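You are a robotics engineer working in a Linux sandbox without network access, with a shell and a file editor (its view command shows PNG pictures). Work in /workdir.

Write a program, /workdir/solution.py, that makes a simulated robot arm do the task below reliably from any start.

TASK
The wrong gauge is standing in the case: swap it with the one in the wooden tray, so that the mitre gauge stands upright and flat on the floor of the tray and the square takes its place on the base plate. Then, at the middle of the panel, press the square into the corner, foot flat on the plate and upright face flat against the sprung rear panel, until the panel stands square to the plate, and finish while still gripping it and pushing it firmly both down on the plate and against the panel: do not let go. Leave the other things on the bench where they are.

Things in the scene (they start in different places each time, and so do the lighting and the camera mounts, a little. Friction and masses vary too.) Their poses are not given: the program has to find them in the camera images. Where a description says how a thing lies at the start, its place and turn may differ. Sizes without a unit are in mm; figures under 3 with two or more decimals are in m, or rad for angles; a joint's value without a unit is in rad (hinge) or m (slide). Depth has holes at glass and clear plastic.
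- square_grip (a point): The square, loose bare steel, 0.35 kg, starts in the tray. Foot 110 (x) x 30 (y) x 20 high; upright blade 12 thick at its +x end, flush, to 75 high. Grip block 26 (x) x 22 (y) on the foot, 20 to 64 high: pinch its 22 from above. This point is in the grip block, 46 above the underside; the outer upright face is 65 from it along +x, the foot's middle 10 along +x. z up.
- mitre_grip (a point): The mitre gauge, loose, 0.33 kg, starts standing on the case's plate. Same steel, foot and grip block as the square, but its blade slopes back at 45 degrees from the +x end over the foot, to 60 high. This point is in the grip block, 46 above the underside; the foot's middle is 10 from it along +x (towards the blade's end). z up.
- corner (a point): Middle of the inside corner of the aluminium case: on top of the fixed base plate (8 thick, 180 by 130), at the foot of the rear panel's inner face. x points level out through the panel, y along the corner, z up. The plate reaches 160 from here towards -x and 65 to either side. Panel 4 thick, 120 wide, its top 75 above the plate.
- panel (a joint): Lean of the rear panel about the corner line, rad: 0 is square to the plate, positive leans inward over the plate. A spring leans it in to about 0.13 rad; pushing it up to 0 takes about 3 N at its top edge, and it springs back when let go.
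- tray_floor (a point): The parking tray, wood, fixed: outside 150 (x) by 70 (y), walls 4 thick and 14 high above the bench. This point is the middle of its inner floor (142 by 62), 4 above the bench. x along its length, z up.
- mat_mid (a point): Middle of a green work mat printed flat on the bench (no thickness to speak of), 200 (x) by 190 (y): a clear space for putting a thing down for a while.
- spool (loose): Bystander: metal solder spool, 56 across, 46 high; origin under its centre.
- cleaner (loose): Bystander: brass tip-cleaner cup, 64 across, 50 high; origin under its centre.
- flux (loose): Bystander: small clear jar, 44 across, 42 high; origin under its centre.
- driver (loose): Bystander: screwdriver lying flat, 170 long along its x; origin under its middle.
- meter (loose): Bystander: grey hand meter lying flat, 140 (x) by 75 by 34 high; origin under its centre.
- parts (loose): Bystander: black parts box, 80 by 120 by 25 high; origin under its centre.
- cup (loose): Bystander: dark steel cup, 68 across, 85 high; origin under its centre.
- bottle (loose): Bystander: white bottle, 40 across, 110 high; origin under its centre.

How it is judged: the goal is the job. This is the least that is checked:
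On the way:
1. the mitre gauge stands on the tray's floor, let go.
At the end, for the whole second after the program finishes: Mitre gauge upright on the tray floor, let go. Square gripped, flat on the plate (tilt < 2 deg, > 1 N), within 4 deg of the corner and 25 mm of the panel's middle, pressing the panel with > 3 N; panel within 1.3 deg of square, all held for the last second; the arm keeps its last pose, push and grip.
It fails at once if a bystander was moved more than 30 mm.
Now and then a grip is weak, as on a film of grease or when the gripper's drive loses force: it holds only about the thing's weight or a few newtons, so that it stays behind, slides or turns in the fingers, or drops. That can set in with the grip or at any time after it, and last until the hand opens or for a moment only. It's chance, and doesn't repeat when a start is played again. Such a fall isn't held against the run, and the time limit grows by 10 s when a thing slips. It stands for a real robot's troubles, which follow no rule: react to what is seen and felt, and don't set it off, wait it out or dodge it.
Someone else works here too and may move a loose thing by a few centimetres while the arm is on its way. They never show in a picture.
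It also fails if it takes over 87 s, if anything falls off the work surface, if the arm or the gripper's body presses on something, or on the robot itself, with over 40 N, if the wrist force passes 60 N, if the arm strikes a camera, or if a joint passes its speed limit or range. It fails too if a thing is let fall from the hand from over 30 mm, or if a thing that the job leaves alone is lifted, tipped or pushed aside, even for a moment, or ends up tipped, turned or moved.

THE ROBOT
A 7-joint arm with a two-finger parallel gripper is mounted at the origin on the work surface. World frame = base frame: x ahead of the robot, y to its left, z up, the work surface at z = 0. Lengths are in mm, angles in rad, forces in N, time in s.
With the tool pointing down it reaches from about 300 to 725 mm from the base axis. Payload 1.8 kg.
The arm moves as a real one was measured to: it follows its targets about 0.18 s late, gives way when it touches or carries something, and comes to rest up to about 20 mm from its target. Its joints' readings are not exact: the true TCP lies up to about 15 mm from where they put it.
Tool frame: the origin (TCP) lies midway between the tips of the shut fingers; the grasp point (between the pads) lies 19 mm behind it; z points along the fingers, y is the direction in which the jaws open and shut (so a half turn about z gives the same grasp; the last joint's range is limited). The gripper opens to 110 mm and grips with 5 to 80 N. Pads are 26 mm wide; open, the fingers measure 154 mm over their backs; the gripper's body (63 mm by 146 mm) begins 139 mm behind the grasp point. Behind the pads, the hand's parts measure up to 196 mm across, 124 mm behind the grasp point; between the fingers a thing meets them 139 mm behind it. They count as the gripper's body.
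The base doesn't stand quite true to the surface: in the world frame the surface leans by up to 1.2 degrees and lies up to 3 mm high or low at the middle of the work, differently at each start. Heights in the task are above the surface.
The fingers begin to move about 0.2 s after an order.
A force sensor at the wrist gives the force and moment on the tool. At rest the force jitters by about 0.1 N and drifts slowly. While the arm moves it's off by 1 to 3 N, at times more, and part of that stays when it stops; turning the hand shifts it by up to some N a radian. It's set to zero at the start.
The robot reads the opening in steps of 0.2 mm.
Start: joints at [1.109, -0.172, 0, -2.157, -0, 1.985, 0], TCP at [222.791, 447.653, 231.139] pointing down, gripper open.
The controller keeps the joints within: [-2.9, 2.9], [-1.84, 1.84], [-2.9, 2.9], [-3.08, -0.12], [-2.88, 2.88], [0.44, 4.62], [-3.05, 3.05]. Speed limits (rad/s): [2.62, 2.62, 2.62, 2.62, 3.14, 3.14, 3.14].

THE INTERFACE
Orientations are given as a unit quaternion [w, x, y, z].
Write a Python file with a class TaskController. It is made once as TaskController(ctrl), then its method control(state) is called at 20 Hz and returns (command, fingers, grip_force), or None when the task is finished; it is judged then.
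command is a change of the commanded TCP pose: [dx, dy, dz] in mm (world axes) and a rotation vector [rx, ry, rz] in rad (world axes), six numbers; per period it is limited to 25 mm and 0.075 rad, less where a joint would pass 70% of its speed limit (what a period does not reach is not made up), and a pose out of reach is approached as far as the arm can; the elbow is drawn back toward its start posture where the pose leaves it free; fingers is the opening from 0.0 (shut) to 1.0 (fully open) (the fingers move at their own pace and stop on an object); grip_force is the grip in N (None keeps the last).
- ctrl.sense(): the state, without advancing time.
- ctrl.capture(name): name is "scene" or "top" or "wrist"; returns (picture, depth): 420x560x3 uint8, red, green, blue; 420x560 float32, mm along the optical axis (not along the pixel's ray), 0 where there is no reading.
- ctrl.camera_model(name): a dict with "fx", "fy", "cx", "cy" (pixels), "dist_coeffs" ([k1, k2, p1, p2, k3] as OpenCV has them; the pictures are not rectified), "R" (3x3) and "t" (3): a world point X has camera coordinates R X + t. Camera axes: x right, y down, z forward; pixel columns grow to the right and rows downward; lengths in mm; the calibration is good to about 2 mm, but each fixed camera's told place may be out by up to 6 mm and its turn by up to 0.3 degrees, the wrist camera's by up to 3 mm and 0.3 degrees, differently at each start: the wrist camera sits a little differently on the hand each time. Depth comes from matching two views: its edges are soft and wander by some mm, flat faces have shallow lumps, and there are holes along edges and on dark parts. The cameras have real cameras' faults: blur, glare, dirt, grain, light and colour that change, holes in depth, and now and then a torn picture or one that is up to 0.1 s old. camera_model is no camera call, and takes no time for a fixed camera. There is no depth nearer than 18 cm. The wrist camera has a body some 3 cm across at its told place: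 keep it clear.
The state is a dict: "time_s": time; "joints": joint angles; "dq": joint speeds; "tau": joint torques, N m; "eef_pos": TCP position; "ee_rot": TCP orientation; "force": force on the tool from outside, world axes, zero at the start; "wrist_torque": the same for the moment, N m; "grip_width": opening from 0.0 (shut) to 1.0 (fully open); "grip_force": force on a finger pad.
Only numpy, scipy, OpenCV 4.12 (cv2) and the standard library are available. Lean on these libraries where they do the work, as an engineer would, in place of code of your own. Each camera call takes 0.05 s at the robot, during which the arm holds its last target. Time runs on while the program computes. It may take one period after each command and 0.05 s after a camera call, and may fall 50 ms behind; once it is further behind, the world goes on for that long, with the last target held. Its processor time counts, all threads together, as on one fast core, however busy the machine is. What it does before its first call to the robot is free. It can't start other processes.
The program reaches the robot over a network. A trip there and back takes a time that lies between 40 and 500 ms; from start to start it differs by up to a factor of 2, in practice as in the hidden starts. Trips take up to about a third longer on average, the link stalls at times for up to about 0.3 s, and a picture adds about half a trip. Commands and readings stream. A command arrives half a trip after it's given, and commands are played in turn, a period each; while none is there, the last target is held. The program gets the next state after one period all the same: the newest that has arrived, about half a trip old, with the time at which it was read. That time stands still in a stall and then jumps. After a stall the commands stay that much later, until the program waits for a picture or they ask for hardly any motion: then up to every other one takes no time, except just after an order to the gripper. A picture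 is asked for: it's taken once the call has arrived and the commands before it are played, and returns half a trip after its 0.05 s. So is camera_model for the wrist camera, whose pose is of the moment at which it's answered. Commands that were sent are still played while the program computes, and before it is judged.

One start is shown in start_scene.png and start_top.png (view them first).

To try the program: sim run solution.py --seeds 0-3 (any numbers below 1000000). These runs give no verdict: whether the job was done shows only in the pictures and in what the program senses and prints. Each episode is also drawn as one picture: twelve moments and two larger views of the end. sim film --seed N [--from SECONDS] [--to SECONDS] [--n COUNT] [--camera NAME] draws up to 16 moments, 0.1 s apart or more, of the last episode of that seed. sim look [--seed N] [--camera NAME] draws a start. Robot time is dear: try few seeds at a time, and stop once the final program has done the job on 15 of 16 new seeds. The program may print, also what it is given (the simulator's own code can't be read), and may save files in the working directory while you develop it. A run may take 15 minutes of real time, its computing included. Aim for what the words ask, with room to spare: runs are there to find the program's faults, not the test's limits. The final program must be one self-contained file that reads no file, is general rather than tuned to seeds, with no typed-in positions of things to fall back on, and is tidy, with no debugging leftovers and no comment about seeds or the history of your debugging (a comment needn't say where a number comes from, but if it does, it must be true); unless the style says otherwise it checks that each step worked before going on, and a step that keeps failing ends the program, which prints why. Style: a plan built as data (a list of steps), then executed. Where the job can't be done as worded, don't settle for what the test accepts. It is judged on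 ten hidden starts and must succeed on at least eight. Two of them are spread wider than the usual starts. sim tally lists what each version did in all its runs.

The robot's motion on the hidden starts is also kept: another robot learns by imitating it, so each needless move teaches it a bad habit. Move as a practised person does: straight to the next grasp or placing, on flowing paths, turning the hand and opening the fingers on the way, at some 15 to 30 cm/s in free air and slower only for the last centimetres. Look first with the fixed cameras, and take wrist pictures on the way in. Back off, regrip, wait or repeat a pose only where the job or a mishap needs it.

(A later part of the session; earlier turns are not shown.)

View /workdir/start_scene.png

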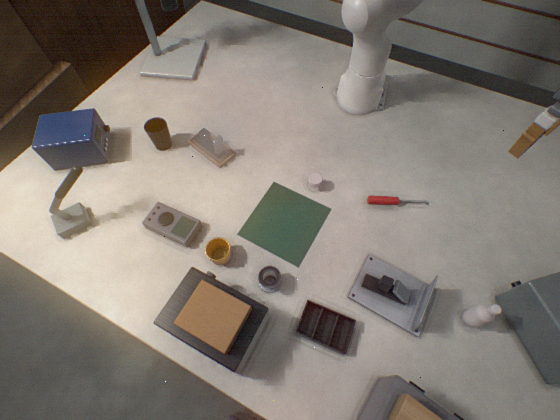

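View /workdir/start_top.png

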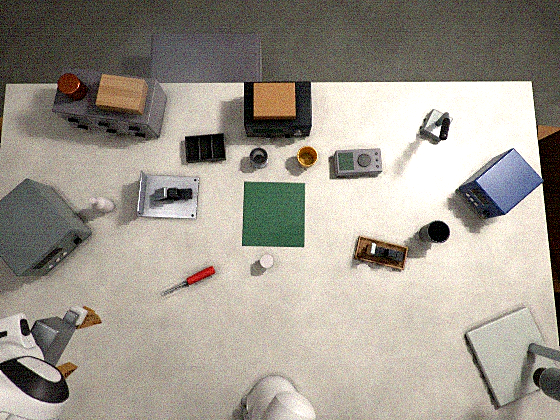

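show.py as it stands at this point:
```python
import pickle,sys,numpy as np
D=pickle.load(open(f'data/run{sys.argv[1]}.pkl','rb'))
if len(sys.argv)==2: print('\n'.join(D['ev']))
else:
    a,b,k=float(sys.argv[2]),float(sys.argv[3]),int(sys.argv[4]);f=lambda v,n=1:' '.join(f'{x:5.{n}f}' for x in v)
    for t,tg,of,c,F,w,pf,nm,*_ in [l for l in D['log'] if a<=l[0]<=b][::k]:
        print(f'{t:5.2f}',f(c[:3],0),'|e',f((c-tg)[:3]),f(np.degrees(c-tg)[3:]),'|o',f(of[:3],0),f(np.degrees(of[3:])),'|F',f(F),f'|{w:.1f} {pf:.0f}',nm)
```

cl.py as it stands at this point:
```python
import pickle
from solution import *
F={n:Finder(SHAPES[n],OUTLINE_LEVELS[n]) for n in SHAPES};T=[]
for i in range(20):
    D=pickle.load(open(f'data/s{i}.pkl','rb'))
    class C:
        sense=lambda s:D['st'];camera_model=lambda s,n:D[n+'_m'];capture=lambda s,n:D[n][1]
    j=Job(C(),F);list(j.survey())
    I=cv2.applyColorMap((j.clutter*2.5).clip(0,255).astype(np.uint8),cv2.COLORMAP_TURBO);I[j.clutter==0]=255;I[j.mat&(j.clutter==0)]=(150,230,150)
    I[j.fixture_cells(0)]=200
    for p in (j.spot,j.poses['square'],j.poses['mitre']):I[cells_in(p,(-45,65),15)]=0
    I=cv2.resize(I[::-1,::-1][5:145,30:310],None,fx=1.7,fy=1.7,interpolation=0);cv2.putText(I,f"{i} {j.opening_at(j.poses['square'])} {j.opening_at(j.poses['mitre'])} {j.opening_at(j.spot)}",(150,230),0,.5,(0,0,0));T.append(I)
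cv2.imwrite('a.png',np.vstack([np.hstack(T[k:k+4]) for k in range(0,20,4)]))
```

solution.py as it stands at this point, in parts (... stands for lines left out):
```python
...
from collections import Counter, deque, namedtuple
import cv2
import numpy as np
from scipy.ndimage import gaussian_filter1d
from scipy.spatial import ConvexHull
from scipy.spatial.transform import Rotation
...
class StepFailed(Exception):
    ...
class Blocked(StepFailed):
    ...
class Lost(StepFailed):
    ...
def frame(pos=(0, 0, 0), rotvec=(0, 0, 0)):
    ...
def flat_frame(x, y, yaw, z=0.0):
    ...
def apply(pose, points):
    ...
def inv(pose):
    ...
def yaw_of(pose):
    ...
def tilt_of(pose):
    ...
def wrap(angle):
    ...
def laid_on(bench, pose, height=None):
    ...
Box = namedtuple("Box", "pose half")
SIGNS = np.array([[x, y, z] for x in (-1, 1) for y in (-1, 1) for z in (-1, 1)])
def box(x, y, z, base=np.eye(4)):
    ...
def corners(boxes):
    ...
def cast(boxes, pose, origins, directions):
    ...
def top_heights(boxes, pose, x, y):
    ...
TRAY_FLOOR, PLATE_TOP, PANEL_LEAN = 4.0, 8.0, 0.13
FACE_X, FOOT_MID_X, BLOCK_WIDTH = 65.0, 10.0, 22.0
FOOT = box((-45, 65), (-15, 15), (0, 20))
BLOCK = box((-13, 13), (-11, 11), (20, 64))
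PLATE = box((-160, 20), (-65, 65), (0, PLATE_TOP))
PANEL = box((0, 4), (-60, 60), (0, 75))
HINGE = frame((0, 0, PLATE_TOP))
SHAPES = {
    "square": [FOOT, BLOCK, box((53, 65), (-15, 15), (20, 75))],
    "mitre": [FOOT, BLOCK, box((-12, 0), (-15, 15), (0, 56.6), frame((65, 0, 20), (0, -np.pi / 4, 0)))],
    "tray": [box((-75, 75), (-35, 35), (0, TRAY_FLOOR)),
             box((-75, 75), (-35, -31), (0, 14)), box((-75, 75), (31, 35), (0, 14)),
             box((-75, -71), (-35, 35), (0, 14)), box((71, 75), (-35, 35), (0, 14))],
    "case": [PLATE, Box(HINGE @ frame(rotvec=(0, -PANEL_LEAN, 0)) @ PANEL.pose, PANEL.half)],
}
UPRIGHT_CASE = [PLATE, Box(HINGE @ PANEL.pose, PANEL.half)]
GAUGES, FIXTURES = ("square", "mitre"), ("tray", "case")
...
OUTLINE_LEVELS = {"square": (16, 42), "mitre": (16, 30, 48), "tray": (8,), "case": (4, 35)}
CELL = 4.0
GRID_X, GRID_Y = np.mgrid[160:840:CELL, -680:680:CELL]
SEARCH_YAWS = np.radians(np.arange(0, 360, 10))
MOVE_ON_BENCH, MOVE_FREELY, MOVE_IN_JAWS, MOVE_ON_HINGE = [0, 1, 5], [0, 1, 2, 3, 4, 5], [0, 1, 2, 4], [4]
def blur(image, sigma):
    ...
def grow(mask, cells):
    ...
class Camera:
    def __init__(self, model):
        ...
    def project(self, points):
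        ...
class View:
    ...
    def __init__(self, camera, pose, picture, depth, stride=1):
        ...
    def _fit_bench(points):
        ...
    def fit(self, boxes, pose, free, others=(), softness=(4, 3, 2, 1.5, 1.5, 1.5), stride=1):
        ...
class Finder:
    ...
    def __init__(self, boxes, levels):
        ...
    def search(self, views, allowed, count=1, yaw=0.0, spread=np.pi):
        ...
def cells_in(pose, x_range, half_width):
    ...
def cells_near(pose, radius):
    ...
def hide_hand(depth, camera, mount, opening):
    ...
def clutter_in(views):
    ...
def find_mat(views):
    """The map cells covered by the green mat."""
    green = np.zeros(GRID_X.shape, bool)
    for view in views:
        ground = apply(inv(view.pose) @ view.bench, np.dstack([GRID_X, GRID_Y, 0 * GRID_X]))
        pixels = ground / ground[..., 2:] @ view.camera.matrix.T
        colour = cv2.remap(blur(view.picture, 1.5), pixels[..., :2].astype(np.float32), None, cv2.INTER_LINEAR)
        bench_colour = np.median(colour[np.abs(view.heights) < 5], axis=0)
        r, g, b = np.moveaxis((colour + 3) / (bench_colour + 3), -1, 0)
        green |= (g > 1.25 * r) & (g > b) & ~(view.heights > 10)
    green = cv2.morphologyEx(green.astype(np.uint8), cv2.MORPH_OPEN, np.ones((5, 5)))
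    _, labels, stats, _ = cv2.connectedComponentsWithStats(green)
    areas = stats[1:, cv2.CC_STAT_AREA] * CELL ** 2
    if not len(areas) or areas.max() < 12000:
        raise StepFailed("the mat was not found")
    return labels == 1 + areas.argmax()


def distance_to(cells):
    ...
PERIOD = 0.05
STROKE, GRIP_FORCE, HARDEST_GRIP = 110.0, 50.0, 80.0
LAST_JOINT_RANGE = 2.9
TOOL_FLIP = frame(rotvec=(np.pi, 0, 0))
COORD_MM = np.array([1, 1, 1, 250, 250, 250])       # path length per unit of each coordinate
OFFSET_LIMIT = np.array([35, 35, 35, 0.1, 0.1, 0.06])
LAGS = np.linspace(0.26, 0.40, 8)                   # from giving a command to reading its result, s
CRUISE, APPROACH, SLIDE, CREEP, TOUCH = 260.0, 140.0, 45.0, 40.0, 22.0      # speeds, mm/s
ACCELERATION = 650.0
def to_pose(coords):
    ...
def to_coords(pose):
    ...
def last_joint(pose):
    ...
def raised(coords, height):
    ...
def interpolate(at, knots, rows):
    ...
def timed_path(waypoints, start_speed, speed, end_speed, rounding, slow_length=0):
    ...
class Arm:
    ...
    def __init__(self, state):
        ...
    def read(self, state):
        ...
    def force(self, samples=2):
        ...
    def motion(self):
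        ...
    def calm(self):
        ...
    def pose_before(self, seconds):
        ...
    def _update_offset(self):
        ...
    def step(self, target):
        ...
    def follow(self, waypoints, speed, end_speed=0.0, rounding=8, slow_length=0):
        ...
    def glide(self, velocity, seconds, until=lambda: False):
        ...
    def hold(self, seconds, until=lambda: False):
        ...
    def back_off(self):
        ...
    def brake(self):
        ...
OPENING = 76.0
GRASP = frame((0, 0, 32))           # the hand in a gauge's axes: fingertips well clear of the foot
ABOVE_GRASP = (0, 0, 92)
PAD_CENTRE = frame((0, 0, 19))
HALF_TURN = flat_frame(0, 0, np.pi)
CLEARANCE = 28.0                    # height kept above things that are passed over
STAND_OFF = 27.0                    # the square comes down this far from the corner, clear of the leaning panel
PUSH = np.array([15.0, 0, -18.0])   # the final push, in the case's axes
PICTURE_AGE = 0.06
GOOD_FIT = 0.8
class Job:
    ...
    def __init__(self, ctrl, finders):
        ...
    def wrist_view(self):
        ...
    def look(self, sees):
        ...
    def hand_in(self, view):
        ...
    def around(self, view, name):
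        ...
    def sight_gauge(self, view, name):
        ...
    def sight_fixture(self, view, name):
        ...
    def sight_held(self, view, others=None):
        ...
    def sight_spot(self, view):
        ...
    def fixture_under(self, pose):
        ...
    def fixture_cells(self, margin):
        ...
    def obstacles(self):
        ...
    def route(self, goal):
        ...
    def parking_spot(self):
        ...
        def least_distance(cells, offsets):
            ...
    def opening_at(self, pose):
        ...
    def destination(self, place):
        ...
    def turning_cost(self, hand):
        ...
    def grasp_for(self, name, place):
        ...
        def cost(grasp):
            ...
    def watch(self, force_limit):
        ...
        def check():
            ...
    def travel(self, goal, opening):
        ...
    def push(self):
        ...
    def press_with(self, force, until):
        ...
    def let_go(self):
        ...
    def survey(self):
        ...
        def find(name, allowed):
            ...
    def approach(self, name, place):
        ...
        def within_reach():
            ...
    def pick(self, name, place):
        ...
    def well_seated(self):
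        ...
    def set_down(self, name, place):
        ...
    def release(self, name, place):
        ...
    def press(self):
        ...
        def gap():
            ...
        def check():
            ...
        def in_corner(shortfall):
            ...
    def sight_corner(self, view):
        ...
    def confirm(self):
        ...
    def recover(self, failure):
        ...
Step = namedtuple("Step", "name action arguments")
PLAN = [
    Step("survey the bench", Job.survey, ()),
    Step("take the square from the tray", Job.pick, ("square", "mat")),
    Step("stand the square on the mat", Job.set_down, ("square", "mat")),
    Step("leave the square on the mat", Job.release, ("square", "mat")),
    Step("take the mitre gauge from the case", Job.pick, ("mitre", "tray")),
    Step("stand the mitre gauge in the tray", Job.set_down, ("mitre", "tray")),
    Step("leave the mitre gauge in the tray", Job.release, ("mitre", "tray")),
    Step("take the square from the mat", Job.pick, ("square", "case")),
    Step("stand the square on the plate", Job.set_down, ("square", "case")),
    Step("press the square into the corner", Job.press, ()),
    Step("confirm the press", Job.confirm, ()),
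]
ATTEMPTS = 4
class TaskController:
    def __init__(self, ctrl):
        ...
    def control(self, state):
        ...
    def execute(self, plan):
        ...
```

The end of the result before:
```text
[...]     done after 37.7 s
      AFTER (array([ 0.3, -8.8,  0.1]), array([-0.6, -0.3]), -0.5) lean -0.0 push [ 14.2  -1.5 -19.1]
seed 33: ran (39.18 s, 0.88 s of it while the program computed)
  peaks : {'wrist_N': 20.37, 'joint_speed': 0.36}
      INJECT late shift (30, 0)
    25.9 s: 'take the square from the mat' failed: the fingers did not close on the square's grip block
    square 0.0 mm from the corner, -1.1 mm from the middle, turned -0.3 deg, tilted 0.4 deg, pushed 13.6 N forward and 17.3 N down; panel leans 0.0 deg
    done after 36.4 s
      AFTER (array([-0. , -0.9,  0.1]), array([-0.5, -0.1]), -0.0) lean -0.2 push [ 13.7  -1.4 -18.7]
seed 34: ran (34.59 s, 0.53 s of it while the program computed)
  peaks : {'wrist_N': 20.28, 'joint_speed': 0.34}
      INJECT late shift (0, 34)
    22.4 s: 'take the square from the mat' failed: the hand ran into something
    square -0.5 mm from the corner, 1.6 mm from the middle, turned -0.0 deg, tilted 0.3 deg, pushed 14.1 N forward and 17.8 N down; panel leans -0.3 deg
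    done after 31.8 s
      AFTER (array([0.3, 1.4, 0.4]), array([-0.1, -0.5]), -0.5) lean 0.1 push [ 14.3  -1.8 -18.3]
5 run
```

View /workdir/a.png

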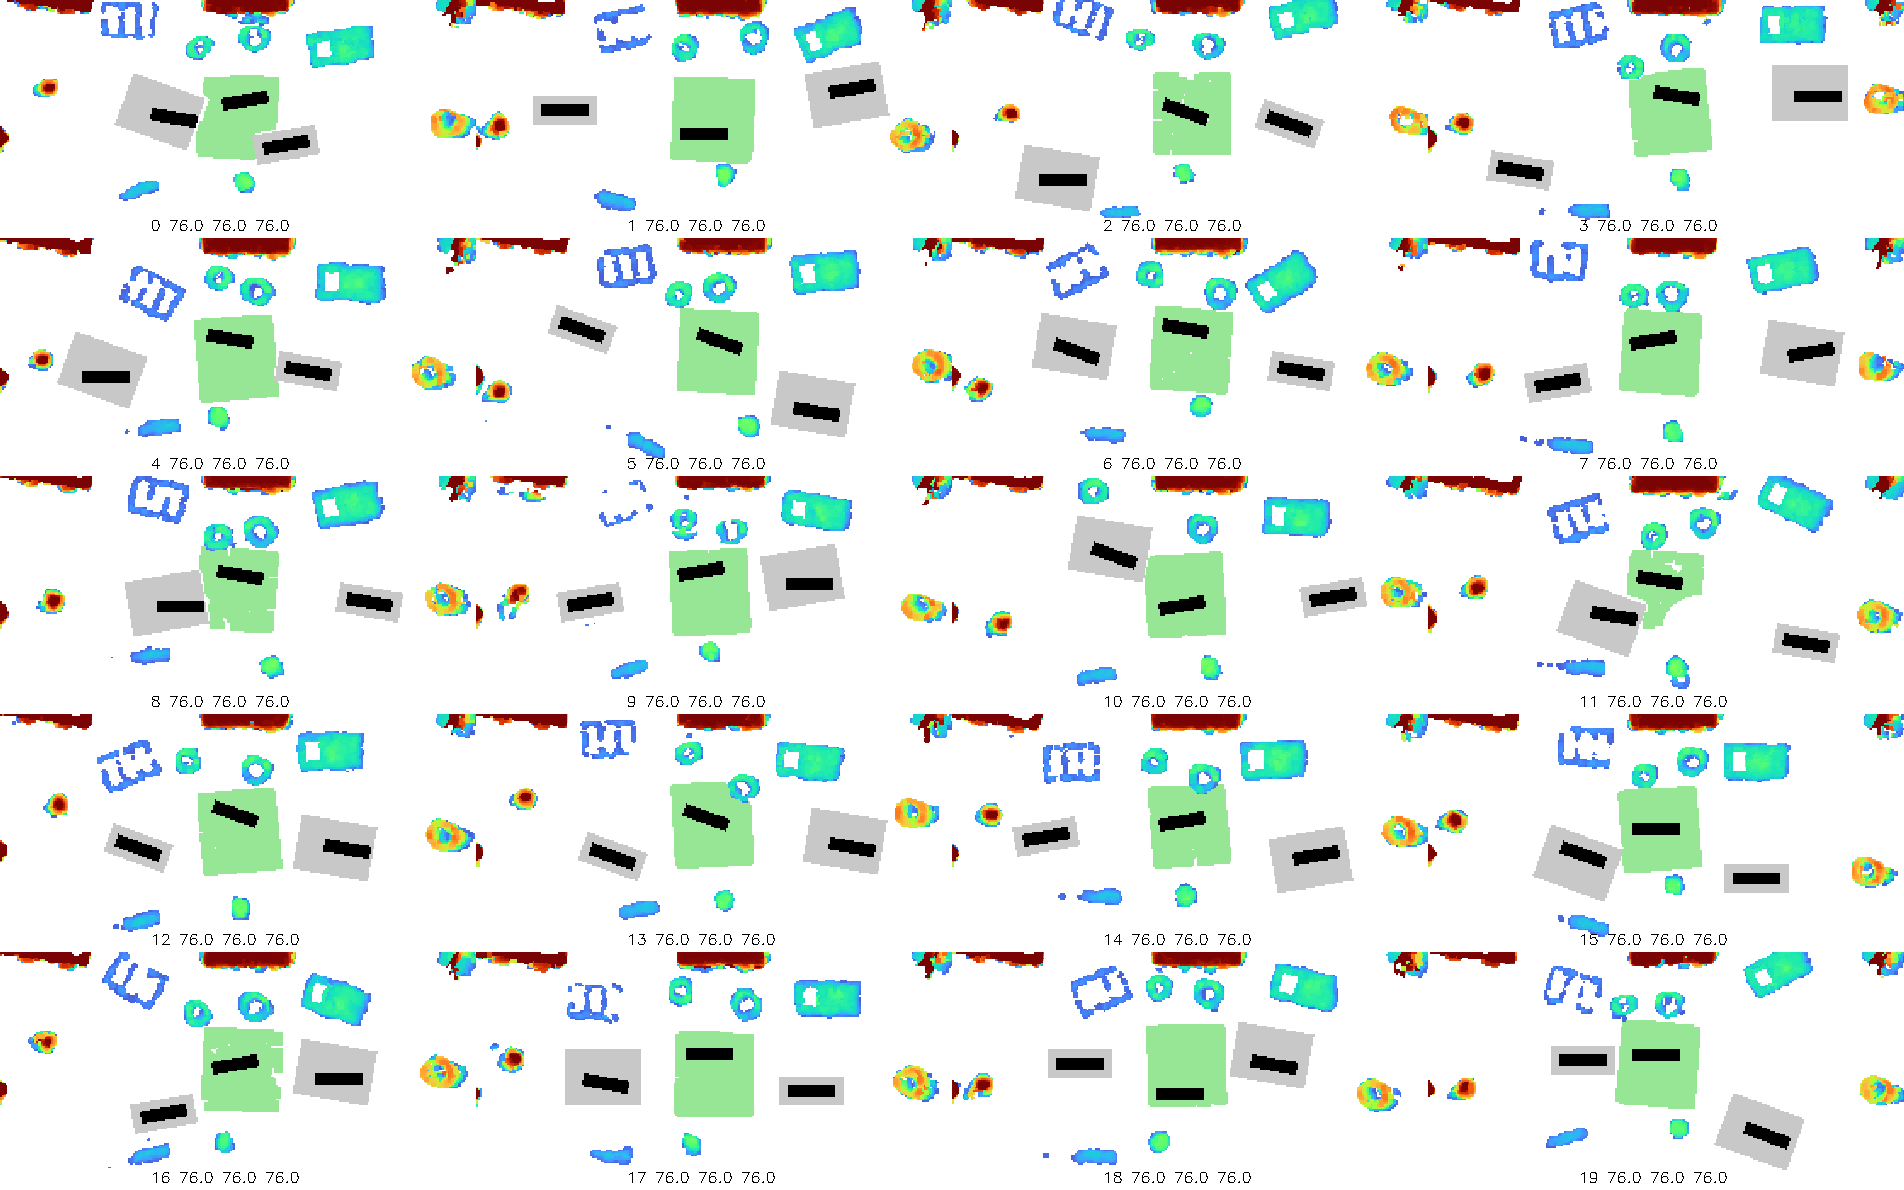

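```bash
cd /workdir; python3 - <<'E'
exec(open('ed.py').read())
rep("(g > 1.25 * r) & (g > b)","(g > 1.15 * r) & (g > 0.95 * b)")
save()
E
sed -i 's/^    I=cv2.applyColorMap/    print(int(j.mat.sum()*16),end=" ");I=cv2.applyColorMap/' cl.py; python3 cl.py; echo; for s in 30 31 32 33 34; do python3 show.py $s | grep spot; done; awk 'length>120' solution.py; sed -n '/^# -* moving/,$p' solution.py
```

```text
33584 40128 36880 37056 37664 37984 38224 37888 34208 39392 37728 32736 38192 36592 35744 37920 37296 39664 37600 39136 
  0.07 spot 500.0,16.0,-4.4 r=[-0.6 -0.8 80. ]
  9.78 spot 504.0,4.0,-4.2 r=[-0.6 -0.8 77.9]
  0.09 spot 595.9,28.0,3.0 r=[ 0.5 -1.2 80. ]
  7.19 spot 607.9,12.0,3.1 r=[ 0.5 -1.2 78.8]
  0.09 spot 588.0,-8.0,6.5 r=[ -0.   -0.4 100. ]
  8.38 spot 596.0,-12.0,6.5 r=[-0.  -0.4 97.9]
  0.10 spot 527.9,-0.0,4.1 r=[-0.3  0.9 90. ]
  8.59 spot 535.9,-8.0,4.1 r=[-0.3  0.9 89.2]
  0.08 spot 552.0,12.0,0.4 r=[  0.2   0.2 110. ]
  9.24 spot 556.0,20.0,0.5 r=[  0.2   0.2 107.9]
# ---------------------------------------------------------------- moving
# The hand's frame sits at the TCP with z pointing up the fingers. For paths, its pose is written as
# six coordinates: position, tilt about world x and y, and a yaw that follows the last joint's turn.

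PERIOD = 0.05
STROKE, GRIP_FORCE, HARDEST_GRIP = 110.0, 50.0, 80.0
LAST_JOINT_RANGE = 2.9
TOOL_FLIP = frame(rotvec=(np.pi, 0, 0))
COORD_MM = np.array([1, 1, 1, 250, 250, 250])       # path length per unit of each coordinate
OFFSET_LIMIT = np.array([35, 35, 35, 0.1, 0.1, 0.06])
LAGS = np.linspace(0.26, 0.40, 8)                   # from giving a command to reading its result, s
CRUISE, APPROACH, SLIDE, CREEP, TOUCH = 260.0, 140.0, 45.0, 40.0, 22.0      # speeds, mm/s
ACCELERATION = 650.0


def to_pose(coords):
    return frame(coords[:3], (coords[3], coords[4], 0)) @ flat_frame(0, 0, coords[5])


def to_coords(pose):
    tilt = np.cross((0, 0, 1), pose[:3, 2]) / np.sinc(tilt_of(pose) / np.pi)
    azimuth = np.arctan2(pose[1, 3], pose[0, 3])
    return np.r_[pose[:3, 3], tilt[:2], azimuth + wrap(yaw_of(frame(rotvec=-tilt) @ pose) - azimuth)]


def last_joint(pose):
    return wrap(np.arctan2(pose[1, 3], pose[0, 3]) - yaw_of(pose))


def raised(coords, height):
    return coords + (0, 0, height, 0, 0, 0)


def interpolate(at, knots, rows):
    return np.array([np.interp(at, knots, column) for column in np.transpose(rows)]).T


def timed_path(waypoints, start_speed, speed, end_speed, rounding, slow_length=0):
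    """Coordinates for each period along the waypoints, with rounded corners and limited acceleration."""
    waypoints = np.array(waypoints) * COORD_MM
    along = np.r_[0, np.cumsum(np.linalg.norm(np.diff(waypoints, axis=0), axis=1) + 1e-3)]
    samples = np.linspace(0, along[-1], max(int(along[-1]), 8))
    path = interpolate(samples, along, waypoints)
    sigma = min(rounding, len(samples) / 4)
    pad = int(4 * sigma) + 1
    path = np.pad(path, ((pad, pad), (0, 0)), "reflect", reflect_type="odd")
    path = gaussian_filter1d(path, sigma, axis=0)[pad:-pad]
    lengths = np.linalg.norm(np.diff(path, axis=0), axis=1) + 1e-6
    along = np.r_[0, np.cumsum(lengths)]
    bend = np.linalg.norm(np.gradient(np.gradient(path, along, axis=0), along, axis=0), axis=1)
    squared = np.minimum(speed ** 2, 1.5 * ACCELERATION / (bend + 1e-6))
    squared[along > along[-1] - slow_length] = CREEP ** 2
    squared[[0, -1]] = start_speed ** 2, end_speed ** 2
    ramp = 2 * ACCELERATION * along
    squared = np.minimum(np.minimum.accumulate(squared - ramp) + ramp,
                         np.minimum.accumulate((squared + ramp)[::-1])[::-1] - ramp)
    speeds = np.sqrt(np.maximum(squared, 0)) + 1e-3
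    times = np.r_[0, np.cumsum(2 * lengths / (speeds[1:] + speeds[:-1]))]
    ticks = np.linspace(0, times[-1], int(times[-1] / PERIOD) + 2)[1:]
    return interpolate(ticks, times, path) / COORD_MM


class Arm:
    """Streams targets to the robot, adding an offset that makes up for the arm's sag and friction."""

    def __init__(self, state):
        self.forces, self.pad_forces = deque(maxlen=6), deque(maxlen=2)
        self.trail, self.sent = deque(maxlen=4), deque(maxlen=20)
        self.read(state)
        self.target, self.offset, self.velocity = self.coords.copy(), np.zeros(6), np.zeros(6)
        self.commanded, self.lift_boost = self.pose, 0.0
        self.opening, self.grip = STROKE, GRIP_FORCE
        self.corrected = np.ones(6)     # which coordinates the offset is being learnt for
        self.watch = None               # a check made after every period

    def read(self, state):
        self.time, self.width = state["time_s"], state["grip_width"] * STROKE
        turn = Rotation.from_quat(np.roll(state["ee_rot"], -1)).as_rotvec()
        self.pose = frame(state["eef_pos"], turn) @ TOOL_FLIP
        self.coords = to_coords(self.pose)
        self.fresh = not self.trail or self.time > self.trail[-1][0]
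        if self.fresh:
            self.trail.append((self.time, self.coords))
            self.forces.append(np.array(state["force"]))
            self.pad_forces.append(state["grip_force"])

    def force(self, samples=2):
        return np.mean(list(self.forces)[-samples:], axis=0)

    def motion(self):
        """The hand's measured velocity in mm/s."""
        (then, before), (now, after) = self.trail[0], self.trail[-1]
        return (after - before)[:3] / max(now - then, PERIOD)

    def calm(self):
        """Whether the hand is close to its target and slow enough for a picture."""
        motion, behind = self.motion(), np.linalg.norm((self.coords - self.target) * COORD_MM)
        return self.fresh and behind < 28 and np.linalg.norm(motion[:2]) < 30 and -85 < motion[2] < 25

    def pose_before(self, seconds):
        return to_pose(interpolate(self.time - seconds, *zip(*self.trail)))

    def _update_offset(self):
        """Learn from how far the hand is from the delayed command that it matches best."""
        if not self.fresh or len(self.sent) < 8:
            return
        errors = interpolate(self.time - LAGS, *zip(*self.sent)) - self.coords - self.offset
        error = errors[np.linalg.norm(errors * COORD_MM, axis=1).argmin()]
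        trust = 1 / (1 + (np.linalg.norm(self.motion()) / 100) ** 2)
        self.offset += 0.3 * trust * self.corrected * np.clip(error, -8 / COORD_MM, 8 / COORD_MM)
        self.offset = np.clip(self.offset, -OFFSET_LIMIT, OFFSET_LIMIT)

    def step(self, target):
        """Send one period's command."""
        self._update_offset()
        self.velocity, self.target = (target - self.target) / PERIOD, np.array(target)
        self.sent.append((self.time, self.target + self.offset))
        # Friction makes the arm late on the way up, so rising targets get a head start.
        self.lift_boost += 0.5 * (9 * np.clip(self.velocity[2] / 60 - 0.5, 0, 1) - self.lift_boost)
        pose = to_pose(raised(self.target + self.offset, self.lift_boost))
        turn = cv2.Rodrigues(pose[:3, :3] @ self.commanded[:3, :3].T)[0].ravel()
        command = np.r_[pose[:3, 3] - self.commanded[:3, 3], turn]
        self.commanded = pose
        yield command, self.opening / STROKE, self.grip
        if self.watch:
            self.watch()

    def follow(self, waypoints, speed, end_speed=0.0, rounding=8, slow_length=0):
        start_speed = min(np.linalg.norm(self.velocity[:3]), CREEP)
        for coords in timed_path([self.target, *waypoints], start_speed, speed, end_speed, rounding, slow_length):
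            yield from self.step(coords)

    def glide(self, velocity, seconds, until=lambda: False):
        """Move the target at a steady velocity; returns whether the condition came true in time."""
        for _ in range(int(round(seconds / PERIOD))):
            if until():
                return True
            yield from self.step(self.target + np.r_[velocity, 0, 0, 0] * PERIOD)
        return until()

    def hold(self, seconds, until=lambda: False):
        return (yield from self.glide(np.zeros(3), seconds, until))

    def back_off(self):
        """Take the push off at once by bringing the target back to just above the hand."""
        for coords in np.linspace(self.target, raised(self.coords, 12), 7)[1:]:
            yield from self.step(coords)

    def brake(self):
        while np.linalg.norm(self.velocity * COORD_MM) > 50:
            yield from self.step(self.target + 0.55 * self.velocity * PERIOD)


# ---------------------------------------------------------------- the job

OPENING = 76.0
GRASP = frame((0, 0, 32))           # the hand in a gauge's axes: fingertips well clear of the foot
ABOVE_GRASP = (0, 0, 92)
PAD_CENTRE = frame((0, 0, 19))
HALF_TURN = flat_frame(0, 0, np.pi)
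CLEARANCE = 28.0                    # height kept above things that are passed over
STAND_OFF = 27.0                    # the square comes down this far from the corner, clear of the leaning panel
PUSH = np.array([15.0, 0, -18.0])   # the final push, in the case's axes
PICTURE_AGE = 0.06
GOOD_FIT = 0.8


class Job:
    """What is known of the bench, and the actions that the plan's steps are made of."""

    def __init__(self, ctrl, finders):
        self.ctrl, self.finders = ctrl, finders
        self.arm = Arm(ctrl.sense())
        self.cameras = {name: Camera(ctrl.camera_model(name)) for name in ("top", "scene", "wrist")}
        self.mount = inv(self.arm.pose) @ self.cameras["wrist"].pose
        self.poses, self.sightings = {}, {name: [] for name in FIXTURES}
        self.bench = self.mat = self.clutter = self.spot = None
        self.held = self.in_hand = None     # the gripped gauge's name, and its pose in the hand's frame
        self.free_force = None              # the wrist's reading with the gauge hanging free
        self.contact = None                 # the hand's coordinates and offset, while the held gauge stands

    # -- looking

    def wrist_view(self):
        picture, depth = self.ctrl.capture("wrist")
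        self.arm.read(self.ctrl.sense())
        camera, hand = self.cameras["wrist"], self.arm.pose_before(PICTURE_AGE)
        depth = hide_hand(depth, camera, self.mount, max(self.arm.width, BLOCK_WIDTH))
        view = View(camera, hand @ self.mount, picture, depth, stride=2)
        # The joints misread the hand's tilt, which shifts whatever is seen far below the fingers.
        drop = (inv(view.bench) @ hand)[2, 3] - GRASP[2, 3]
        shift = frame((view.bench[:3, 2] - self.bench[:3, 2]) * drop)
        view.pose, view.bench = shift @ view.pose, shift @ view.bench
        return view

    def look(self, sees):
        """A wrist view, and whether sees(view) was satisfied; one spoilt picture is taken again."""
        for _ in range(2):
            view = self.wrist_view()
            if sees(view):
                return view, True
        return view, False

    def hand_in(self, view):
        return view.pose @ inv(self.mount)

    def around(self, view, name):
        """The other known things nearby, as a background for fitting the named one."""
        others = []
        for other, pose in self.poses.items():
            if other == self.held:
                pose = self.hand_in(view) @ self.in_hand
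            elif other in FIXTURES:
                pose = laid_on(view.bench, pose, 0)
            if other != name and np.linalg.norm((pose - view.pose)[:2, 3]) < 280:
                others.append((SHAPES[other], pose))
        return others

    def sight_gauge(self, view, name):
        """Find a free gauge in a wrist view, first where it should be; returns whether it was found."""
        guess, others = self.poses[name], self.around(view, name)
        for radius, spread, count in ((60, 0.6, 1), (170, np.pi, 3)):
            found = self.finders[name].search([view], cells_near(guess, radius), count, yaw_of(guess), spread)
            fits = [view.fit(SHAPES[name], pose @ frame((0, 0, 4)), MOVE_FREELY, others)
                    for score, pose in found if score > 0.25]
            pose, agreement = max(fits, key=lambda fit: fit[1], default=(guess, 0))
            if agreement > GOOD_FIT:
                flat = tilt_of(inv(view.bench) @ pose) < 0.05
                self.poses[name] = laid_on(view.bench, pose) if flat else pose
                return True
        return False

    def sight_fixture(self, view, name):
        """Refine the tray's or the case's pose, as the median of its sightings in wrist views."""
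        seen, pose = self.sightings[name], self.poses[name]
        if not seen:
            pose = self.finders[name].search([view], cells_near(pose, 45), 1, yaw_of(pose), 0.55)[0][1]
        pose, agreement = view.fit(SHAPES[name], laid_on(view.bench, pose, 0), MOVE_ON_BENCH,
                                   self.around(view, name), stride=2)
        if agreement > GOOD_FIT:
            seen.append(to_coords(pose))
        median = to_pose(np.median(seen, axis=0)) if seen else self.poses[name]
        self.poses[name] = median @ frame((0, 0, -(inv(view.bench) @ median)[2, 3]))

    def sight_held(self, view, others=None):
        """Measure how the gauge sits between the fingers; returns whether it was seen there."""
        hand, best = self.hand_in(view), (self.in_hand, 0.0)
        others = others or self.around(view, self.held)
        for sink, turn in ((0, 0), (10, 0), (0, 0.2), (10, 0.3), (20, 0.15), (5, 0.5), (20, 0.55), (0, -0.25)):
            slip = PAD_CENTRE @ frame((0, 0, -sink), (0, turn, 0)) @ inv(PAD_CENTRE)
            start = slip @ self.in_hand if self.in_hand[0, 0] > 0 else HALF_TURN @ slip @ HALF_TURN @ self.in_hand
            pose, agreement = view.fit(SHAPES[self.held], hand @ start, MOVE_IN_JAWS, others,
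                                       softness=(6, 4, 3, 2, 2, 2, 2, 2))
            best = max(best, (inv(hand) @ pose, agreement), key=lambda fit: fit[1])
            if agreement > 0.9:
                break
        if best[1] > GOOD_FIT:
            self.in_hand = best[0]
        return best[1] > GOOD_FIT

    def sight_spot(self, view):
        """Level the parking spot by a wrist view, and choose it anew if something has come near it."""
        load = self.hand_in(view) @ self.in_hand
        clutter = clutter_in([view]) * ~(self.fixture_cells(22) | cells_in(load, (-75, 90), 36))
        if clutter[cells_in(self.spot, (-60, 80), 55)].any():
            self.clutter = np.maximum(self.clutter, clutter)
            self.spot = self.parking_spot()
        self.spot = laid_on(view.bench, self.spot, 0)

    def fixture_under(self, pose):
        for name, x_range, half_width in (("tray", (-80, 80), 40), ("case", (-185, 20), 80)):
            x, y, _ = (inv(self.poses[name]) @ pose)[:3, 3]
            if x_range[0] < x < x_range[1] and abs(y) < half_width:
                return name
        return None

    def fixture_cells(self, margin):
        return (cells_in(self.poses["case"], (-160 - margin, 20 + margin), 65 + margin)
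                | cells_in(self.poses["tray"], (-75 - margin, 75 + margin), 35 + margin))

    # -- planning

    def obstacles(self):
        """Points (x, y, height above the bench) on everything that a path has to clear."""
        heights = cv2.dilate(self.clutter, np.ones((7, 7)))
        for name in self.poses.keys() - {self.held}:
            for part in SHAPES[name]:
                outline = apply(self.poses[name], corners([part]))[:, 1::-1] - (GRID_Y.min(), GRID_X.min())
< truncated lines 300-419 >
...er the target towards this push; returns whether the condition came true in time."""
        for _ in range(int(5 / PERIOD)):
            shortfall = force - self.push()
            if until(shortfall):
                return True
            velocity = self.poses["case"][:3, :3] @ np.clip(2.8 * shortfall, -30, 30) * self.arm.fresh
            # The wrist yields to a sideways push, so it is turned against it in step.
            self.arm.offset[3:5] += 0.002 * PERIOD * np.array([velocity[1], -velocity[0]])
            yield from self.arm.glide(velocity, PERIOD)
        return False

    def let_go(self):
        """Open the fingers while taking the push off the gauge."""
        arm = self.arm
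        self.poses[self.held] = laid_on(self.bench, arm.pose @ self.in_hand)
        self.held, self.contact, arm.watch, arm.opening = None, None, None, self.opening_at(arm.pose)
        yield from arm.glide((0, 0, TOUCH), 0.25)
        yield from arm.hold(0.8, lambda: arm.width > BLOCK_WIDTH + 2)
        arm.corrected[:] = 1

    # -- the plan's actions

    def survey(self):
        """Find the case, both gauges, the mat and the clutter with the fixed cameras."""
        views = [View(self.cameras[name], self.cameras[name].pose, *self.ctrl.capture(name))
                 for name in ("top", "scene")]
        self.bench = frame(np.mean([view.bench[:3, 3] for view in views], axis=0),
                           np.mean([to_coords(view.bench)[3:] * (1, 1, 0) for view in views], axis=0))
        radius = np.hypot(GRID_X, GRID_Y)
        reach = (radius > 280) & (radius < 800) & (GRID_X > 240) & (GRID_X < 760) & (np.abs(GRID_Y) < 560)

        def find(name, allowed):
            score, pose = self.finders[name].search(views, allowed)[0]
            if score < 0.4:
                raise StepFailed(f"the {name} was not found")
            self.poses[name] = laid_on(self.bench, pose, 0)
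            return pose

        case = find("case", reach)
        find("mitre", cells_in(case, (-185, -40), 80))
        square = find("square", reach & ~cells_in(case, (-190, 50), 90))
        self.poses["tray"] = laid_on(self.bench, square @ frame((FOOT_MID_X, 0, 0)), 0)
        self.mat = find_mat(views)
        self.clutter = clutter_in(views) * ~self.fixture_cells(16)
        self.spot = self.parking_spot()
        yield from ()

    def approach(self, name, place):
        """Come in above a gauge and find it there; if it is hidden or far off, look again."""
        arm = self.arm
        arm.grip = GRIP_FORCE
        self.watch(14)

        def within_reach():
            away = inv(self.poses[name] @ self.grasp_for(name, place)) @ arm.pose
            x, y, z = np.abs(away[:3, 3])
            if z < 50:
                return x < 35 and y < arm.width / 2 - 20 and abs(yaw_of(away)) < 0.3
            return np.hypot(x, y) < 60 and z < 125 and abs(yaw_of(away)) < 0.7

        vantages = [ABOVE_GRASP, (-80, 0, 135), (-40, 60, 150)]
        vantage = None if within_reach() and arm.calm() else vantages.pop(0)
        for _ in range(5):
            if vantage:
                hand = laid_on(self.bench, self.poses[name], 0) @ self.grasp_for(name, place)
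                yield from self.travel(to_coords(hand @ frame(vantage)), OPENING)
            view, seen = self.look(lambda view: self.sight_gauge(view, name))
            if seen and within_reach():
                return view
            if not seen and not vantages:
                break
            vantage = ABOVE_GRASP if seen else vantages.pop(0)
        raise Lost(f"no upright {name} was seen from any side: it has fallen over or gone")

    def pick(self, name, place):
        """Grasp a gauge by its grip block, in the way that suits the place it is to go to."""
        arm = self.arm
        view = yield from self.approach(name, place)
        grasp, fixture = self.grasp_for(name, place), self.fixture_under(self.poses[name])
        goal = to_coords(self.poses[name] @ grasp)
        above = to_coords(self.poses[name] @ frame((0, 0, np.clip(arm.target[2] - goal[2] - 8, 0, 55))) @ grasp)
        arm.opening = self.opening_at(self.poses[name])
        self.watch(9)
        yield from arm.follow([above, goal], APPROACH, rounding=12, slow_length=12)
        yield from arm.hold(0.9, lambda: np.abs((arm.coords - goal)[:3] + 0.2 * arm.motion()).max() < 3)
        arm.watch, arm.opening = None, 0.0
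        yield from arm.hold(0.15)
        if fixture:
            self.sight_fixture(view, fixture)
        arm.corrected[:] = 0
        yield from arm.hold(1.2, lambda: arm.width < BLOCK_WIDTH + 1)
        self.held, self.contact = name, (arm.coords, arm.offset.copy())
        self.in_hand = flat_frame(0, 0, -yaw_of(grasp))
        self.in_hand[:3, 3] = (inv(arm.pose) @ self.poses[name])[:3, 3] * (1, 0, 1)
        view, seen = self.look(self.sight_held)
        if not BLOCK_WIDTH - 6 < arm.width < BLOCK_WIDTH + 2:
            raise StepFailed(f"the fingers did not close on the {name}'s grip block")
        if not seen or not self.well_seated():
            raise StepFailed(f"the {name} is not seated between the fingers")
        if fixture:
            self.sight_fixture(view, fixture)
        arm.corrected[:] = 1

    def well_seated(self):
        x, _, z = self.in_hand[:3, 3]
        return abs(x) < 10 and abs(z + GRASP[2, 3]) < 10 and tilt_of(self.in_hand) < 0.1

    def set_down(self, name, place):
        """Carry the held gauge to a place and stand it there, still gripped."""
        arm = self.arm
        if not self.contact:
            self.look(self.sight_held)
        self.watch(16)
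        goal = to_coords(self.destination(place) @ inv(self.in_hand))
        if place == "case" and np.linalg.norm((goal - arm.coords) * COORD_MM) < 45:
            yield from arm.follow([raised(arm.target + 0.3 * (goal - arm.target), 15), raised(goal, 27)], APPROACH)
            yield from arm.hold(1.0, arm.calm)
        else:
            yield from self.travel(raised(goal, 42), 0.0)
        view, seen = self.look(self.sight_held)
        if place == "mat":
            self.sight_spot(view)
        else:
            self.sight_fixture(view, place)
            if not self.sightings[place]:
                raise StepFailed(f"the {place} is not to be seen from the wrist")
        goal = to_coords(self.destination(place) @ inv(self.in_hand))
        height, hanging = arm.target[2] - goal[2], np.median([force[2] for force in arm.forces])
        self.watch(12)
        # A gauge that could not be seen may hang lower than thought, so it is felt down from higher up.
        margin = 6 if seen else 25
        yield from arm.follow([raised(goal, max(height - 8, margin + 12)), raised(goal, margin)], APPROACH, TOUCH)
        arm.corrected[2] = 0
        yield from arm.glide((0, 0, -TOUCH), 0.25)
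        self.free_force, free_offset = np.r_[arm.force(4)[:2], hanging], arm.offset.copy()
        touched = yield from arm.glide((0, 0, -TOUCH), (margin + 22) / TOUCH,
                                       lambda: arm.force(3)[2] - hanging > 2.2 and arm.motion()[2] > -15)
        if seen and arm.coords[2] - goal[2] > 8 and self.sight_held(self.wrist_view()):
            if (inv(self.destination(place)) @ arm.pose @ self.in_hand)[2, 3] > 8:
                raise StepFailed(f"the {name} came down on top of something")
        arm.corrected[:2] = 0
        self.contact = (arm.coords, free_offset)
        if not touched:
            raise StepFailed(f"the {name} was not felt to touch down")

    def release(self, name, place):
        """Open the fingers and see that the gauge stands where it should."""
        yield from self.let_go()
        view, seen = self.look(lambda view: self.sight_gauge(view, name))
        if not seen:
            raise StepFailed(f"the {name} is not to be seen after letting go")
        standing = inv(view.bench) @ self.poses[name]
        if tilt_of(standing) > 0.05 or standing[2, 3] > TRAY_FLOOR + 4:
            raise StepFailed(f"the {name} does not stand flat")
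        if place == "tray":
            foot = apply(inv(self.poses["tray"]) @ self.poses[name], corners([FOOT]))
            if (np.abs(foot[:, :2]) > (74, 34)).any():
                raise StepFailed(f"the {name} is not inside the tray")

    def press(self):
        """Slide the square into the corner, then build up the push on the panel and on the plate."""
        arm, case = self.arm, self.poses["case"]
        if not self.well_seated():
            raise StepFailed("the square has shifted in the fingers")
        self.watch(35)
        usual_checks = arm.watch

        def gap():
            return -apply(inv(case) @ arm.pose @ self.in_hand, (FACE_X, 0, 0))[0]

        def check():
            usual_checks()
            if gap() < -7 or (arm.coords - self.contact[0])[:3] @ case[:3, 2] < -6:
                raise StepFailed("the fingers slid on the square")

        def in_corner(shortfall):
            return shortfall[0] < 4.5 and gap() < 6 and np.linalg.norm(arm.motion()) < 4

        arm.watch = check
        yield from arm.glide(SLIDE * case[:3, 0], (gap() + 10) / SLIDE, lambda: self.push()[0] > 9)
        # The push down stays light until the corner is reached, or the plate's friction would take the rest.
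        if not (yield from self.press_with(PUSH * (1, 1, 0.35), in_corner)):
            raise StepFailed("the square did not reach the corner")
        if not (yield from self.press_with(PUSH, lambda shortfall: np.abs(shortfall).max() < 2.5)):
            raise StepFailed("the push did not build up")

    def sight_corner(self, view):
        """The square's pose in the corner's axes (None if it is not seen), and the panel's lean."""
        square = (SHAPES["square"], self.hand_in(view) @ self.in_hand)
        case = laid_on(view.bench, self.poses["case"], 0)
        case, _ = view.fit(UPRIGHT_CASE, case, MOVE_ON_BENCH, [square], stride=2)
        case, _ = view.fit([PLATE], case, MOVE_ON_BENCH, [square, ([PANEL], case @ HINGE)], softness=(2, 1.5, 1.5))
        panel, _ = view.fit([PANEL], case @ HINGE, MOVE_ON_HINGE, [square, ([PLATE], case)])
        seen = self.sight_held(view, [([PLATE], case), ([PANEL], panel)])
        return inv(case @ HINGE) @ self.hand_in(view) @ self.in_hand if seen else None, -(inv(case) @ panel)[0, 2]

    def confirm(self):
        """See that the square lies flat in the corner, levelling it if need be, and feel that the push holds."""
        arm, report = self.arm, "the square is not to be seen in the fingers"
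        for patience in (1.0, 1.0, 1.25, 1.25):
            square, lean = self.sight_corner(self.wrist_view())
            yield from arm.hold(0.15)
            if square is None:
                continue
            x, side, _ = apply(square, (FACE_X, 0, 0))
            turn, tilt, lean = np.degrees([yaw_of(square), tilt_of(square), lean])
            pitch = np.degrees(-square[2, 0])
            forward, _, up = self.push()
            report = (f"square {-x:.1f} mm from the corner, {side:.1f} mm from the middle, turned {turn:.1f} deg, "
                      f"tilted {tilt:.1f} deg, pushed {forward:.1f} N forward and {-up:.1f} N down; "
                      f"panel leans {lean:.1f} deg")
            if x < -3 or abs(side) > 18 or abs(turn) > 3.2 or not self.well_seated():
                break
            if max(abs(pitch) / 0.8, tilt / 1.2, abs(lean) / 1.0) < patience and min(forward, -up) > 10:
                print(report)
                return
            level = laid_on(np.eye(4), square) @ inv(square)
            axes, started = self.poses["case"][:3, :3], arm.time
            arm.target[3:5] = arm.coords[3:5] + (axes @ Rotation.from_matrix(level[:3, :3]).as_rotvec())[:2]
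            yield from self.press_with(PUSH, lambda shortfall: np.abs(shortfall).max() < 2.5 and (
                np.linalg.norm((arm.coords - arm.target)[3:5]) < 0.006 or arm.time > started + 2.5))
        raise StepFailed(report)

    def recover(self, failure):
        """After a failed step: stop, and let go of a gauge that is standing; one in the air stays gripped."""
        arm = self.arm
        arm.watch = None
        yield from arm.back_off() if isinstance(failure, Blocked) and not self.contact else arm.brake()
        if self.held and self.contact:
            touched, free_offset = self.contact
            arm.target, arm.offset = arm.target + arm.offset - free_offset, free_offset
            arm.corrected[:] = 0
            yield from arm.follow([raised(touched, -4)], APPROACH / 2)
            yield from arm.hold(0.2)
            yield from self.let_go()
        self.contact, arm.corrected[:] = None, 1
        if not self.held:
            arm.opening = self.opening_at(arm.pose)
        yield from arm.hold(0.8, lambda: arm.calm() and (self.held or arm.width > arm.opening - 6))


# After a failed step the plan goes back to the last pick, or to the last set_down if the gauge is still held.
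Step = namedtuple("Step", "name action arguments")
PLAN = [
    Step("survey the bench", Job.survey, ()),
    Step("take the square from the tray", Job.pick, ("square", "mat")),
    Step("stand the square on the mat", Job.set_down, ("square", "mat")),
    Step("leave the square on the mat", Job.release, ("square", "mat")),
    Step("take the mitre gauge from the case", Job.pick, ("mitre", "tray")),
    Step("stand the mitre gauge in the tray", Job.set_down, ("mitre", "tray")),
    Step("leave the mitre gauge in the tray", Job.release, ("mitre", "tray")),
    Step("take the square from the mat", Job.pick, ("square", "case")),
    Step("stand the square on the plate", Job.set_down, ("square", "case")),
    Step("press the square into the corner", Job.press, ()),
    Step("confirm the press", Job.confirm, ()),
]
ATTEMPTS = 4


class TaskController:
    def __init__(self, ctrl):
        finders = {name: Finder(SHAPES[name], OUTLINE_LEVELS[name]) for name in SHAPES}
        self.job = Job(ctrl, finders)
        self.commands = self.execute(PLAN)

    def control(self, state):
        self.job.arm.read(state)
        return next(self.commands, None)

    def execute(self, plan):
        failures = Counter()
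        index = 0
        while index < len(plan):
            step = plan[index]
            try:
                yield from step.action(self.job, *step.arguments)
                index += 1
            except StepFailed as failure:
                failures[step.name] += 1
                print(f"{self.job.arm.time:.1f} s: '{step.name}' failed: {failure}")
                if failures[step.name] == ATTEMPTS or isinstance(failure, Lost):
                    print(f"giving up at '{step.name}'")
                    return
                yield from self.job.recover(failure)
                resume = Job.set_down if self.job.held else Job.pick
                index = max((i for i in range(index + 1) if plan[i].action is resume), default=0)
        print(f"done after {self.job.arm.time:.1f} s")
```

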